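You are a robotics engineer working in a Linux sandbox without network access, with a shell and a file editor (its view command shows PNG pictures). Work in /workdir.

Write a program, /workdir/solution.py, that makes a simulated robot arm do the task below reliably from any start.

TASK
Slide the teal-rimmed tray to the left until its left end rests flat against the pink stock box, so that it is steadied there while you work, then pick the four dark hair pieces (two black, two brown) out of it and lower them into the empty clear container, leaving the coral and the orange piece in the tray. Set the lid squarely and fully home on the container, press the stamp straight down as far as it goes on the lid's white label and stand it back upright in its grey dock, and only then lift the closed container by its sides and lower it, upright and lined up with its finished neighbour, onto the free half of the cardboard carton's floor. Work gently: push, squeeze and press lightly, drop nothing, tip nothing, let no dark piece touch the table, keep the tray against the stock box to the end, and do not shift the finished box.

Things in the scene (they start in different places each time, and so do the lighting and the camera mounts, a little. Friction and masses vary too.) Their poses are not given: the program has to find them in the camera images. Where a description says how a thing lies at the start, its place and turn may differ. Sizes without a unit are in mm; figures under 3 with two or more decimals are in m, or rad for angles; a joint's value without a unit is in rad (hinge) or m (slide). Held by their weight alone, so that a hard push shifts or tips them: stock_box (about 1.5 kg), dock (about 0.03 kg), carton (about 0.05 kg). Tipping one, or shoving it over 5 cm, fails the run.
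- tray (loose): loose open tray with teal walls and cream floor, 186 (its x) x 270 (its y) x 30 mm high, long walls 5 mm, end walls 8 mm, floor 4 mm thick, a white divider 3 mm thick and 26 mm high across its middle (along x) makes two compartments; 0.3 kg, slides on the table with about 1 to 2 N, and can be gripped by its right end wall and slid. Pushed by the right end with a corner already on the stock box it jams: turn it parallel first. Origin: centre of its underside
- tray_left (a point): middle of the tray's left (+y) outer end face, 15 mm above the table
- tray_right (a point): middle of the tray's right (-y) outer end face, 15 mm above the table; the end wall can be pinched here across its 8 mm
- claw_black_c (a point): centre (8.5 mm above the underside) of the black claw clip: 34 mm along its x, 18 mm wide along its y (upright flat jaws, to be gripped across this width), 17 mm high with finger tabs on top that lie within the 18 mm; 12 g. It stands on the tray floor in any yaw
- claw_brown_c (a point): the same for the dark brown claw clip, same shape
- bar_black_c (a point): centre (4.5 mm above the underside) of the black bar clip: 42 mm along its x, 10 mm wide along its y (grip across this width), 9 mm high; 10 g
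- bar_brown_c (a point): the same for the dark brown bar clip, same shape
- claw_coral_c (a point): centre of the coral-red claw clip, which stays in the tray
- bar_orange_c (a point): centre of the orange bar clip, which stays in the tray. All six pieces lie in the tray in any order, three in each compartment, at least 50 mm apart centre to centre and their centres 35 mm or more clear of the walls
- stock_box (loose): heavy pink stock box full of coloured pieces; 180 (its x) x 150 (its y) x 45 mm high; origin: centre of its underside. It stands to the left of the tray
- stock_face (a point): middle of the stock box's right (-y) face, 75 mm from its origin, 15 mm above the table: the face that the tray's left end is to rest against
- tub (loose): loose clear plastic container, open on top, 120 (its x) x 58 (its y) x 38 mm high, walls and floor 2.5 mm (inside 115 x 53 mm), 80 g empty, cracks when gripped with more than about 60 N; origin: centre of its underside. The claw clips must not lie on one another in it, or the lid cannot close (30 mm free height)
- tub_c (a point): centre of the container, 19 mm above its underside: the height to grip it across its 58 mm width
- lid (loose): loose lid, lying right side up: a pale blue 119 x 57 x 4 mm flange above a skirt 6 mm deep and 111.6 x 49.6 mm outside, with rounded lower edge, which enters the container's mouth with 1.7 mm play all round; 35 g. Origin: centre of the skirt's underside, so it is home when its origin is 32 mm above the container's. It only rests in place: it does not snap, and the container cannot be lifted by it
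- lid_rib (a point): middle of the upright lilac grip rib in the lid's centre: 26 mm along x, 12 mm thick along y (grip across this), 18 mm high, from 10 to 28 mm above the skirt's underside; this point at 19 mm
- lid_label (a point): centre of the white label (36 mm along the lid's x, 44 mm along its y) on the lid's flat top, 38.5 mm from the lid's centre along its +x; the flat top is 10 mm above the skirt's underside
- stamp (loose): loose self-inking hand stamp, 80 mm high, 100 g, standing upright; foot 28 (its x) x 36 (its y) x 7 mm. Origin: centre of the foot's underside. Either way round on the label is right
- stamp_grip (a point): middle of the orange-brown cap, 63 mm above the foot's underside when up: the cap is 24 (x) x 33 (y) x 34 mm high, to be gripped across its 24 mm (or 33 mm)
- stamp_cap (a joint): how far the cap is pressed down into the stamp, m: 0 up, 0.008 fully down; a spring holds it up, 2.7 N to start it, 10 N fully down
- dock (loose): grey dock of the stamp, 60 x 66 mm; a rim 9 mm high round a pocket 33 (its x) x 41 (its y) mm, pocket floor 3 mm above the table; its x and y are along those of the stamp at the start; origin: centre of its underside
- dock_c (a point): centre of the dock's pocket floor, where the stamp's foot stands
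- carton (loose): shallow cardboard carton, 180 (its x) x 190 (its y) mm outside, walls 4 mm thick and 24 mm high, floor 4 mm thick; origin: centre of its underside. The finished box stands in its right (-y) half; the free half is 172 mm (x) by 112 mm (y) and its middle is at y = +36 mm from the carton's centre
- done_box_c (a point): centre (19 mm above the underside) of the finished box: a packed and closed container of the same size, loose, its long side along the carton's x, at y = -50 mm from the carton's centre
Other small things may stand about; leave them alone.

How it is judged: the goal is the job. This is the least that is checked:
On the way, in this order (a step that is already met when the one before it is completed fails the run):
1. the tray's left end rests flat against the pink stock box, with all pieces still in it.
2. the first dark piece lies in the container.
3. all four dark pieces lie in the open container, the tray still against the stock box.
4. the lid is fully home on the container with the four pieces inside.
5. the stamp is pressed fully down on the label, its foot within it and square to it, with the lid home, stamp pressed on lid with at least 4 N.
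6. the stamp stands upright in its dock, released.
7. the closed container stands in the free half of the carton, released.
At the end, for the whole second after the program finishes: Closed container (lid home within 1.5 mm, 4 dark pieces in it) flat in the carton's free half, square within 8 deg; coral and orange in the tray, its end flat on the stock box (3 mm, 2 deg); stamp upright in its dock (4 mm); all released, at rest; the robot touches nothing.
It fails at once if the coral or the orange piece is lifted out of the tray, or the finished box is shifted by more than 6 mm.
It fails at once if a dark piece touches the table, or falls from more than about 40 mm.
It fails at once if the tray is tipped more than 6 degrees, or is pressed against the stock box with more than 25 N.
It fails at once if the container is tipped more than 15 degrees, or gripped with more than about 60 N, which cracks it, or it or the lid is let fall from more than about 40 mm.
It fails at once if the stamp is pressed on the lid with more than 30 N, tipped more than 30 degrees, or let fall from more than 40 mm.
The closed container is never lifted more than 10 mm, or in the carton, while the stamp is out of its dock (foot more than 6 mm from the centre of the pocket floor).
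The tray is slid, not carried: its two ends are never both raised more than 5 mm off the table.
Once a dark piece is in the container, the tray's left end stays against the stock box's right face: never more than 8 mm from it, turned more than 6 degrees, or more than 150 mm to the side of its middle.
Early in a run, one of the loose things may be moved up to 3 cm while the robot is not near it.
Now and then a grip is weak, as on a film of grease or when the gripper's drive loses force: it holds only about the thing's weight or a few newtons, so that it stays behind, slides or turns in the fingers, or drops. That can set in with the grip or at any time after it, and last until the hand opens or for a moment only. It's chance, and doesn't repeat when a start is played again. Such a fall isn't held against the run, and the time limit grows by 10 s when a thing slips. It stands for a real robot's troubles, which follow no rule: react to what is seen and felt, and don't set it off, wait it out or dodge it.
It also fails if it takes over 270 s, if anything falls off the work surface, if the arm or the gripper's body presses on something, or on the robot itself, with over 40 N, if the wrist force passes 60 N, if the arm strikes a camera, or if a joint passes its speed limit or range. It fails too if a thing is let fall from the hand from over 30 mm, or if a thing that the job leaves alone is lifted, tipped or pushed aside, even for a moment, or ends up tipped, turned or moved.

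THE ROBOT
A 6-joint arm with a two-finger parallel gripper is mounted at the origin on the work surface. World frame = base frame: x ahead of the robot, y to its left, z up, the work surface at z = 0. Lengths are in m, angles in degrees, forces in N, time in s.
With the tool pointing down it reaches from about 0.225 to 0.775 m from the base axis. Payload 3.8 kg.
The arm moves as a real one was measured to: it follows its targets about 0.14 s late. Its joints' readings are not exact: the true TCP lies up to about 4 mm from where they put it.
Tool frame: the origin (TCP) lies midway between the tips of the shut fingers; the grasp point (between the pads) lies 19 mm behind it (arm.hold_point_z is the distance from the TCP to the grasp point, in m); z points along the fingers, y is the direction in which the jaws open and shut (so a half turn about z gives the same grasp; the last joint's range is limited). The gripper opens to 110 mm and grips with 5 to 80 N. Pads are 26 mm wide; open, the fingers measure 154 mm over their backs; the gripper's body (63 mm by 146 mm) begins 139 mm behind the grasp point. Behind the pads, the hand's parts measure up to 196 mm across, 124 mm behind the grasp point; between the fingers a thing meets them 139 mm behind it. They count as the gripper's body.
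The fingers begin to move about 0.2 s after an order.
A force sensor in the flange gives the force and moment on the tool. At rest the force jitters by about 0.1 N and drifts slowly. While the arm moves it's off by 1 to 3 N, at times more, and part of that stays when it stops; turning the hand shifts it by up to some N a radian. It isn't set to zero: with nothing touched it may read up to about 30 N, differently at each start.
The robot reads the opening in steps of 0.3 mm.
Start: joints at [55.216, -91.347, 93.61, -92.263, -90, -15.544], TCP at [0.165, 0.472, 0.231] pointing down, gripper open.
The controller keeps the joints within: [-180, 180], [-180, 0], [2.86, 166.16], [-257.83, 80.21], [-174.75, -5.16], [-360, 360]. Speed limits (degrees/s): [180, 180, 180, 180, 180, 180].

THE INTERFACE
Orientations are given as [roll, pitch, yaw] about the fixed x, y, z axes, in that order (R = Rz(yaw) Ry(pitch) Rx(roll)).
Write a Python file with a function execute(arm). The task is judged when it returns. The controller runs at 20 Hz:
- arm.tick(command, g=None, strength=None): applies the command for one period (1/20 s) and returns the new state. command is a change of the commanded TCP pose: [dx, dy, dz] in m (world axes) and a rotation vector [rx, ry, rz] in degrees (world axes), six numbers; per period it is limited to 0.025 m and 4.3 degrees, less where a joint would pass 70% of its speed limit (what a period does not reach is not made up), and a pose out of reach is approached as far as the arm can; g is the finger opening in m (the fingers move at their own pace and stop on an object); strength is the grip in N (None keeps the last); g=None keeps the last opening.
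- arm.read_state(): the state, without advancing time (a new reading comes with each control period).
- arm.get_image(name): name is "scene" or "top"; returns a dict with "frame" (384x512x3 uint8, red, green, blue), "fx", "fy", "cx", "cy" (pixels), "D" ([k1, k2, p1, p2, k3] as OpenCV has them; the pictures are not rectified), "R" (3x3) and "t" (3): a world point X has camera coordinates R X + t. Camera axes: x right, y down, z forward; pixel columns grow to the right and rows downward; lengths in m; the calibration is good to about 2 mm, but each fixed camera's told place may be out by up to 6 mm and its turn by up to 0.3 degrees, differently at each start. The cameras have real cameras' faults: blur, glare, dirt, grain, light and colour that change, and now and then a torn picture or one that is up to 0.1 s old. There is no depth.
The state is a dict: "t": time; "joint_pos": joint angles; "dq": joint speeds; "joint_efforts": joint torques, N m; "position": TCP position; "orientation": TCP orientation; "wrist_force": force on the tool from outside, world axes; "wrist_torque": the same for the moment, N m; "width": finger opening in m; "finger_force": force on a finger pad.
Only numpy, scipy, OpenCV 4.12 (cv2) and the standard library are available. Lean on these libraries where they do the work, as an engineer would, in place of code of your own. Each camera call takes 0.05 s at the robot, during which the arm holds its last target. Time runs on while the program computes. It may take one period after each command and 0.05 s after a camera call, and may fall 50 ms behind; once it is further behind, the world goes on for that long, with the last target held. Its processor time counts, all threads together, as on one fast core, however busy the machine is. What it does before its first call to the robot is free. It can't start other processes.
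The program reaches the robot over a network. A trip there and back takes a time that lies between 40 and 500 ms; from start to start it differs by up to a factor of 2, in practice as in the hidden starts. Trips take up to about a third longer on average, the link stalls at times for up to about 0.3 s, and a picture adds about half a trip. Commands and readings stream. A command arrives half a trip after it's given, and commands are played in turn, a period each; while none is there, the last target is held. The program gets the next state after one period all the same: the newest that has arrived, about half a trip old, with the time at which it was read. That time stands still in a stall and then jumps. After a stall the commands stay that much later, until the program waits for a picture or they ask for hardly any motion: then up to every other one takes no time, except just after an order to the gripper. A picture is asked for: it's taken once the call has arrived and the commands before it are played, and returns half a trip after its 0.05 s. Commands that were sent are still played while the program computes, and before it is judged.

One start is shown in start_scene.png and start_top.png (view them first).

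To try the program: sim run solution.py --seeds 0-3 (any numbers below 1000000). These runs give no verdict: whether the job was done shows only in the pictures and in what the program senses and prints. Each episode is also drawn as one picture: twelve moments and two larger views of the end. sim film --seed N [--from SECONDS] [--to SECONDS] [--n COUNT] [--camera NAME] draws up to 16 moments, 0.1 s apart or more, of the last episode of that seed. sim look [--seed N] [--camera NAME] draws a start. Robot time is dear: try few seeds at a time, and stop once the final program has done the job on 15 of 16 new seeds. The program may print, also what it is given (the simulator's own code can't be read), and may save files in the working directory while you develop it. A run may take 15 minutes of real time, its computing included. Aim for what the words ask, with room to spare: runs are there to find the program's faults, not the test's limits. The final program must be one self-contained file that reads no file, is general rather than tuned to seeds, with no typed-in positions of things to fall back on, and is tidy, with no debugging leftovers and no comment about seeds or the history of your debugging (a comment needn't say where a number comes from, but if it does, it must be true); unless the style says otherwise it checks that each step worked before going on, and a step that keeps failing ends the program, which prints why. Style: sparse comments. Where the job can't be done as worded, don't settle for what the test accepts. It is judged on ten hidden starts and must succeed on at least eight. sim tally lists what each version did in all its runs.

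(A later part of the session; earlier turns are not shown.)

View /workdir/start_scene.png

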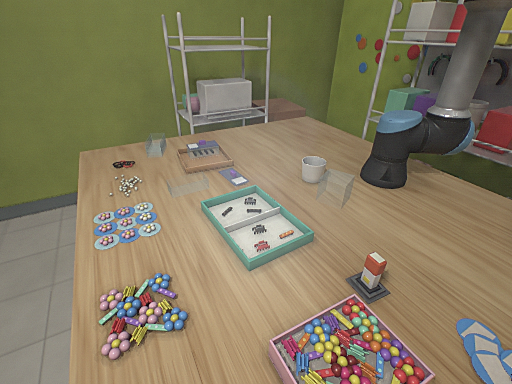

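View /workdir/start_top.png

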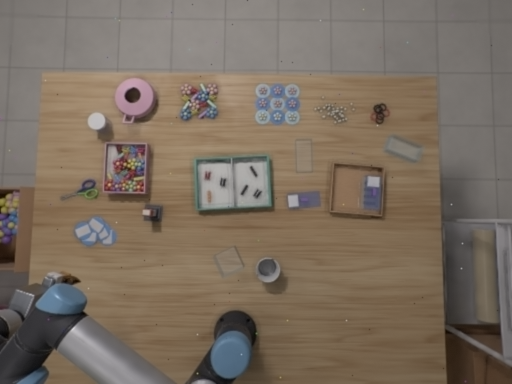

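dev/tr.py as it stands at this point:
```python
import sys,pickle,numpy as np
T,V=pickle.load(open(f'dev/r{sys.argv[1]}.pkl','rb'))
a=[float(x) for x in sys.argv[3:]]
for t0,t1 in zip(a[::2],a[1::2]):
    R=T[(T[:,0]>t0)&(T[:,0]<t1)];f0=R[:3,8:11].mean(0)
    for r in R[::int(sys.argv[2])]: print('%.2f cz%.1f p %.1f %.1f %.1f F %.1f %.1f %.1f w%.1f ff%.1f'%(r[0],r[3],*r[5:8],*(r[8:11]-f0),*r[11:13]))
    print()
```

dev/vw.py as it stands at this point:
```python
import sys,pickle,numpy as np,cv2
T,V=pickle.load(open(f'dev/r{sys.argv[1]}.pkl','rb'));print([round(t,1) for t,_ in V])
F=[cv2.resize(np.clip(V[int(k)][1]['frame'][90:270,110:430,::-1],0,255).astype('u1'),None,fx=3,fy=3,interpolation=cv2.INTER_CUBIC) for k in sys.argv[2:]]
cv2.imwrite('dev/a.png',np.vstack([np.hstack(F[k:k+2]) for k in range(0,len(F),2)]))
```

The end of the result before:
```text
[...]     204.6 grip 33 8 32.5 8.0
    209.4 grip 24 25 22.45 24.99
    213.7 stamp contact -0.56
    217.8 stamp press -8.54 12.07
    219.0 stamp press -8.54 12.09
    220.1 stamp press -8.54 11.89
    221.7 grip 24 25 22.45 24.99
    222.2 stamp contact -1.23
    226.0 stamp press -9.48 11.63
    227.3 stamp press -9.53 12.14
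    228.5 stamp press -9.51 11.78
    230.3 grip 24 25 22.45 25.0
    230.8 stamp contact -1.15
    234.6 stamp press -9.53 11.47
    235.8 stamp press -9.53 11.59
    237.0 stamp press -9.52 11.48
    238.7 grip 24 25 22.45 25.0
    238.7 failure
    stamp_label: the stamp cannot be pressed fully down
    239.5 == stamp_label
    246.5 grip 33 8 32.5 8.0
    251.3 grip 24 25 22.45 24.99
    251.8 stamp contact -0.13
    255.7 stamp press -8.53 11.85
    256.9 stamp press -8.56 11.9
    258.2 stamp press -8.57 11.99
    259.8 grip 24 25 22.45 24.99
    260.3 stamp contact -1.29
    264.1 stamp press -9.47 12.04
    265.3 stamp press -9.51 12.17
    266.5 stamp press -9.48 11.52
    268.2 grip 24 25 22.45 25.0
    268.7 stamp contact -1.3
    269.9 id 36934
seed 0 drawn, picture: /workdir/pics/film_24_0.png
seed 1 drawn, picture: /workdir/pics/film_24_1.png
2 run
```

View /workdir/pics/film_24_0.png

```bash
cd /workdir; python3 dev/tr.py 36934 3 21 26 54.9 56.2 71.5 74;python3 dev/tr.py 58010 2 85 86 98 99.3; python3 dev/tr.py 58010 3 177.4 182.4; python3 dev/vw.py 36934 2 3 4 5 7 11
```

View /workdir/dev/a.png

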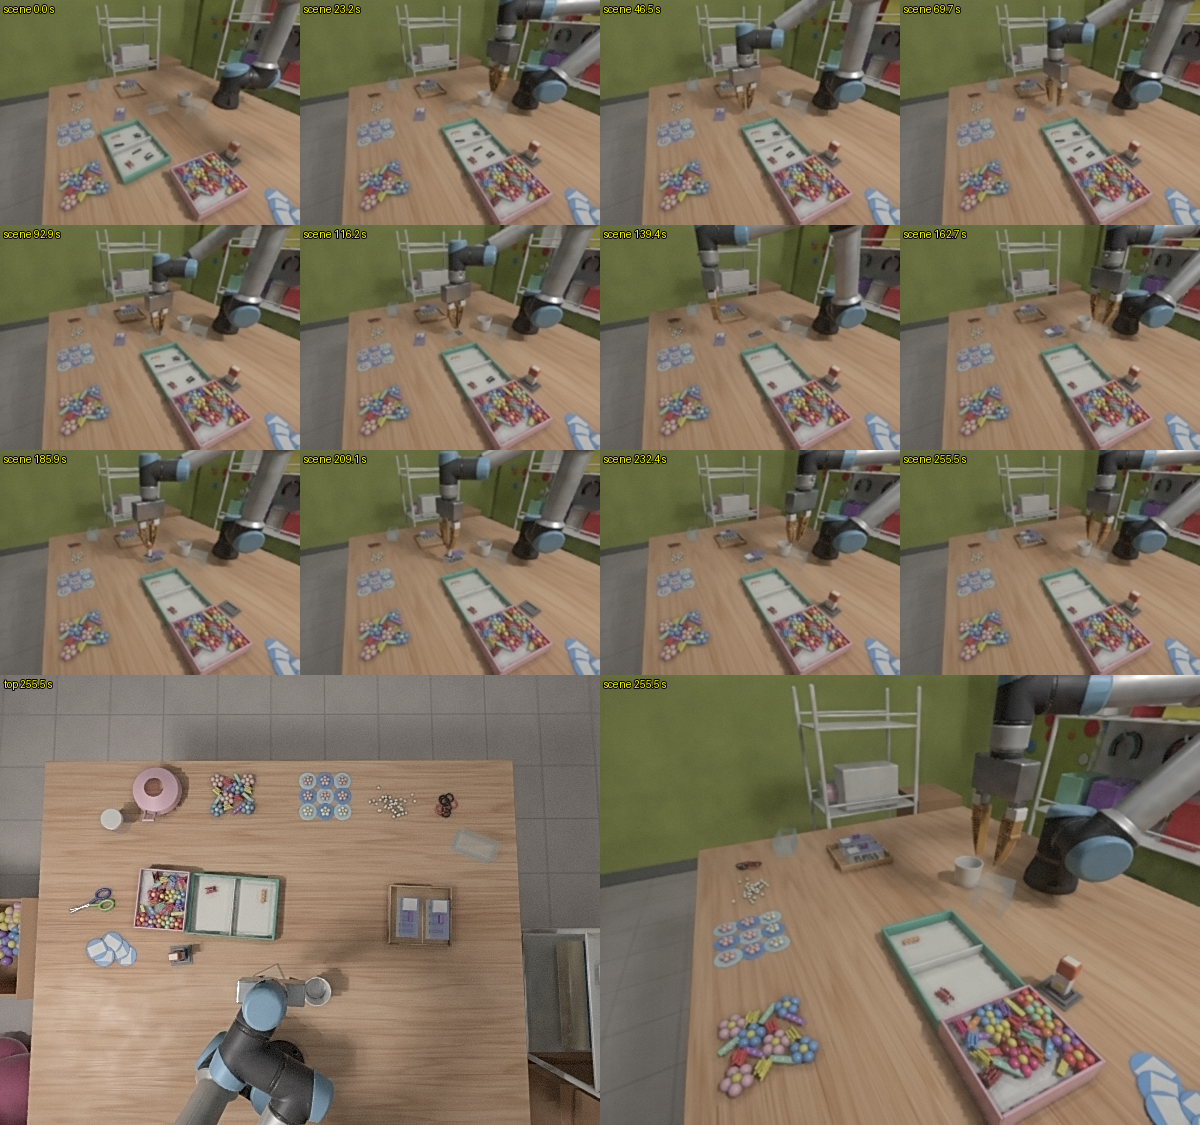

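```text
21.54 cz18.3 p 610.6 -48.5 18.5 F -0.1 -0.1 -0.1 w5.7 ff30.0
21.69 cz18.3 p 610.6 -48.5 18.5 F -0.3 0.2 -0.0 w5.7 ff30.0
21.84 cz18.3 p 610.6 -48.3 18.5 F -1.0 -1.0 0.2 w5.7 ff30.0
21.98 cz18.3 p 610.5 -47.5 18.5 F -1.4 -1.5 0.1 w5.7 ff30.0
22.14 cz18.3 p 610.4 -46.1 18.5 F -1.2 -1.4 0.2 w5.7 ff30.0
22.29 cz18.3 p 610.3 -44.8 18.5 F -1.3 -1.9 0.9 w5.7 ff30.0
22.44 cz18.3 p 610.2 -43.7 18.5 F -1.3 -1.8 0.8 w5.7 ff30.0
22.59 cz18.3 p 610.1 -43.3 18.5 F -1.7 -1.7 1.2 w5.7 ff30.0
22.74 cz18.3 p 610.1 -43.1 18.5 F -1.6 -2.1 0.8 w5.7 ff30.0
22.89 cz18.3 p 610.1 -42.6 18.5 F -1.2 -1.3 0.9 w5.7 ff30.0
23.04 cz18.3 p 610.1 -42.2 18.5 F -1.8 -1.5 0.8 w5.7 ff30.0
23.19 cz18.3 p 610.1 -41.8 18.5 F -1.6 -1.5 0.9 w5.7 ff30.0
23.34 cz18.3 p 610.0 -41.3 18.5 F -2.1 -1.7 0.9 w5.7 ff30.0
23.49 cz18.3 p 610.0 -40.9 18.5 F -1.4 -2.0 1.1 w5.7 ff30.0
23.64 cz18.3 p 610.0 -40.4 18.5 F -1.7 -1.7 1.0 w5.7 ff30.0
23.78 cz18.3 p 609.9 -40.0 18.5 F -1.3 -1.5 0.7 w5.7 ff30.0
23.94 cz18.3 p 609.9 -39.5 18.5 F -0.8 -1.8 0.4 w5.7 ff30.0
24.09 cz18.3 p 609.9 -39.3 18.5 F -0.8 -3.0 -0.1 w5.7 ff30.0
24.24 cz18.3 p 609.9 -38.8 18.5 F -1.2 -3.4 0.1 w5.7 ff30.0
24.39 cz18.3 p 609.8 -38.4 18.5 F -1.5 -3.1 -0.0 w5.7 ff30.0
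24.54 cz18.3 p 609.8 -37.9 18.5 F -1.0 -3.4 -0.2 w5.7 ff30.0
24.69 cz18.3 p 609.8 -37.5 18.5 F -1.2 -3.1 -0.2 w5.7 ff30.0
24.84 cz18.3 p 609.7 -37.0 18.5 F -1.5 -3.4 0.5 w5.7 ff30.0
24.99 cz18.3 p 609.7 -36.6 18.5 F -1.2 -3.2 -0.2 w5.7 ff30.0
25.14 cz18.3 p 609.7 -36.3 18.5 F -1.3 -4.5 0.3 w5.7 ff30.0
25.29 cz18.3 p 609.6 -35.9 18.5 F -1.2 -4.3 0.4 w5.7 ff30.0
25.44 cz18.3 p 609.6 -35.4 18.5 F -1.7 -4.4 0.4 w5.7 ff30.0
25.59 cz18.3 p 609.6 -35.0 18.5 F -1.7 -4.2 0.2 w5.7 ff30.0
25.74 cz18.3 p 609.5 -34.7 18.5 F -1.5 -4.5 0.2 w5.7 ff30.0
25.89 cz18.3 p 609.5 -34.6 18.5 F -1.4 -4.3 0.1 w5.7 ff30.0

54.94 cz6.8 p 604.6 137.5 5.9 F -0.0 -0.1 -0.2 w22.1 ff0.0
55.09 cz6.8 p 604.7 137.6 6.7 F -0.1 0.1 -0.2 w22.1 ff0.0
55.24 cz6.8 p 604.6 137.5 6.8 F 0.1 0.4 -0.3 w22.1 ff0.0
55.39 cz6.8 p 604.6 137.5 6.8 F -0.2 0.2 -0.2 w10.7 ff0.2
55.54 cz6.8 p 604.6 137.5 6.8 F -0.2 0.4 0.1 w8.7 ff5.0
55.69 cz6.8 p 604.6 137.5 6.8 F 0.1 -0.1 -0.2 w8.0 ff8.0
55.84 cz6.8 p 604.6 137.5 6.8 F -0.1 0.4 -0.2 w9.7 ff0.8
55.99 cz6.8 p 604.6 137.5 6.8 F 0.1 0.3 -0.0 w9.7 ff0.8
56.14 cz6.8 p 604.6 137.6 6.8 F 0.2 0.1 -0.2 w20.4 ff0.0

71.55 cz6.7 p 664.6 2.6 6.6 F -0.1 0.0 -0.0 w17.1 ff0.0
71.70 cz6.7 p 664.6 2.6 6.7 F 0.1 -0.1 0.1 w8.7 ff5.2
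71.84 cz6.7 p 664.6 2.6 6.7 F 0.1 0.2 0.1 w8.7 ff5.0
72.00 cz6.7 p 664.6 2.6 6.7 F -0.0 -0.1 -0.1 w10.1 ff0.4
72.15 cz6.7 p 664.6 2.6 6.7 F 0.1 -0.3 -0.2 w10.1 ff0.4
72.30 cz6.7 p 664.6 2.6 6.6 F 0.1 -0.0 -0.1 w10.1 ff0.4
72.45 cz6.7 p 664.6 2.6 6.7 F -0.1 0.0 -0.1 w10.1 ff0.4
72.60 cz6.7 p 664.6 2.6 6.7 F 0.1 -0.1 0.4 w10.1 ff0.4
72.75 cz6.7 p 664.6 2.6 6.7 F 0.0 0.0 -0.1 w10.1 ff0.4
72.90 cz6.7 p 664.6 2.6 6.7 F 0.2 -0.1 0.3 w10.1 ff0.4
73.04 cz6.7 p 664.6 2.6 6.7 F 0.1 0.1 -0.1 w16.4 ff0.0
73.19 cz6.7 p 664.6 2.6 6.7 F 0.1 -0.2 0.2 w17.1 ff0.0
73.35 cz6.7 p 664.6 2.6 6.7 F 0.1 0.1 0.3 w16.4 ff0.0
73.50 cz6.7 p 664.6 2.6 6.6 F 0.0 0.1 0.1 w8.7 ff5.0
73.65 cz6.7 p 664.6 2.6 6.7 F 0.1 -0.0 0.3 w8.0 ff8.0
73.69 cz9.7 p 664.6 2.6 6.7 F -0.1 0.0 0.3 w8.0 ff8.0
73.95 cz10.7 p 664.5 2.6 6.8 F -0.3 -0.2 -0.5 w8.0 ff8.0

85.01 cz13.4 p 480.5 174.7 10.3 F -0.1 0.3 -0.1 w8.0 ff8.0
85.11 cz21.7 p 480.3 174.7 10.5 F 0.2 -0.2 -0.2 w8.0 ff8.0
85.21 cz33.1 p 480.3 174.7 13.1 F 0.3 0.3 -1.3 w8.0 ff8.0
85.30 cz44.6 p 480.3 174.7 19.3 F -0.4 -0.2 -1.0 w8.0 ff8.0
85.40 cz52.9 p 480.4 174.7 29.4 F -0.4 0.7 0.1 w8.0 ff8.0
85.51 cz56.0 p 480.5 174.7 41.3 F 0.2 -0.3 0.1 w9.7 ff0.7
85.60 cz56.0 p 480.6 174.8 49.5 F -0.1 0.9 1.0 w7.7 ff8.0
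85.71 cz56.0 p 480.7 174.8 54.5 F 0.1 0.3 0.8 w7.7 ff8.0
85.80 cz56.0 p 480.5 174.8 55.7 F 0.1 0.2 0.5 w7.7 ff8.0
85.91 cz56.0 p 480.5 174.7 55.9 F 0.4 0.6 0.1 w7.7 ff8.0

98.04 cz6.2 p 521.7 102.8 6.2 F 0.1 0.2 0.0 w9.7 ff1.5
98.14 cz6.2 p 521.7 102.8 6.2 F -0.0 -0.3 -0.0 w10.1 ff0.3
98.24 cz6.2 p 521.7 102.8 6.2 F 0.2 -0.2 -0.1 w10.1 ff0.3
98.34 cz6.2 p 521.7 102.8 6.2 F -0.0 0.1 -0.1 w10.1 ff0.3
98.44 cz6.2 p 521.7 102.8 6.2 F 0.1 -0.1 -0.5 w10.1 ff0.3
98.54 cz6.2 p 521.7 102.8 6.2 F 0.3 0.3 -0.2 w10.1 ff0.3
98.63 cz6.2 p 521.7 102.8 6.2 F -0.3 -0.2 -0.1 w10.1 ff0.4
98.74 cz6.2 p 521.7 102.8 6.2 F 0.3 0.3 -0.1 w10.1 ff0.3
98.83 cz6.2 p 521.7 102.8 6.2 F -0.0 -0.1 -0.3 w10.1 ff0.3
98.94 cz6.2 p 521.7 102.8 6.2 F 0.2 0.0 0.2 w10.1 ff0.2
99.04 cz6.2 p 521.7 102.8 6.2 F -0.0 -0.4 -0.2 w10.1 ff0.3
99.13 cz6.2 p 521.7 102.8 6.2 F -0.4 0.2 -0.2 w15.4 ff0.0
99.23 cz6.2 p 521.7 102.8 6.2 F -0.1 -0.3 0.2 w21.4 ff0.0

177.42 cz97.9 p 456.9 -121.6 101.3 F -0.1 0.2 -0.1 w22.4 ff25.0
177.56 cz95.8 p 456.9 -121.6 99.3 F -0.5 0.3 0.2 w22.4 ff25.0
177.71 cz93.7 p 456.9 -121.6 97.2 F -0.2 0.4 0.3 w22.4 ff25.0
177.86 cz91.6 p 456.9 -121.6 95.1 F -0.1 0.2 0.2 w22.4 ff25.0
178.02 cz94.0 p 457.0 -121.7 93.1 F -0.4 0.2 4.2 w22.4 ff25.0
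178.17 cz93.3 p 457.0 -121.7 93.1 F -0.7 0.5 4.1 w22.4 ff25.0
178.32 cz92.5 p 457.1 -121.7 93.8 F -0.2 0.5 3.6 w22.4 ff25.0
178.47 cz91.8 p 457.1 -121.7 93.2 F -0.5 0.6 4.2 w22.4 ff25.0
178.62 cz91.0 p 457.1 -121.7 92.5 F -0.7 0.8 5.0 w22.4 ff25.0
178.77 cz90.3 p 457.1 -121.7 91.8 F -0.9 0.6 5.1 w22.4 ff25.0
178.92 cz89.5 p 457.1 -121.7 91.1 F -1.2 0.8 5.9 w22.4 ff25.0
179.07 cz88.8 p 457.1 -121.7 90.4 F -1.3 0.6 6.8 w22.4 ff25.0
179.21 cz88.3 p 457.1 -121.7 89.7 F -1.3 1.0 7.5 w22.4 ff25.0
179.36 cz89.3 p 457.1 -121.7 89.0 F -1.2 0.8 8.2 w22.4 ff25.0
179.52 cz89.0 p 457.1 -121.7 89.3 F -1.5 0.8 8.1 w22.4 ff25.0
179.67 cz88.7 p 457.2 -121.8 89.6 F -1.1 0.5 7.6 w22.4 ff25.0
179.82 cz88.4 p 457.2 -121.8 89.3 F -1.2 0.6 7.6 w22.4 ff25.0
179.96 cz88.1 p 457.2 -121.8 89.1 F -1.3 0.5 8.1 w22.4 ff25.0
180.12 cz87.8 p 457.2 -121.8 88.8 F -1.5 0.4 8.3 w22.4 ff25.0
180.27 cz87.5 p 457.2 -121.8 88.5 F -1.1 0.6 8.6 w22.4 ff25.0
180.42 cz87.2 p 457.2 -121.8 88.2 F -1.1 0.8 8.5 w22.4 ff25.0
180.57 cz86.9 p 457.2 -121.8 87.9 F -1.4 0.5 9.0 w22.4 ff25.0
180.71 cz86.6 p 457.2 -121.8 87.6 F -1.7 0.8 9.1 w22.4 ff25.0
180.87 cz86.3 p 457.2 -121.8 87.3 F -2.0 0.5 9.4 w22.4 ff25.0
181.02 cz86.0 p 457.2 -121.8 87.0 F -2.0 0.7 9.8 w22.4 ff25.0
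181.17 cz85.7 p 457.2 -121.8 86.8 F -1.8 0.7 10.2 w22.4 ff25.0
181.32 cz85.4 p 457.2 -121.8 86.5 F -2.4 0.8 10.4 w22.4 ff25.0
181.47 cz85.1 p 457.2 -121.8 86.2 F -2.8 1.1 11.3 w22.4 ff25.0
181.61 cz84.8 p 457.4 -121.9 86.1 F -2.8 1.1 14.5 w22.4 ff25.0
181.77 cz86.1 p 457.5 -122.0 86.0 F -3.6 1.4 17.1 w22.4 ff25.0
181.92 cz86.1 p 457.3 -121.9 86.4 F -2.0 0.4 10.3 w22.4 ff25.0
182.06 cz86.1 p 457.3 -121.9 86.7 F -1.6 0.3 9.7 w22.4 ff25.0
182.21 cz85.8 p 457.3 -121.9 86.7 F -1.7 0.5 10.1 w22.4 ff25.0
182.37 cz85.5 p 457.4 -121.9 86.6 F -1.5 0.4 10.1 w22.4 ff25.0

[0, 10.9, 15.9, 18.4, 21.0, 29.7, 48.5, 87.5, 131.5, 155.5, 200.3, 242.2]
```

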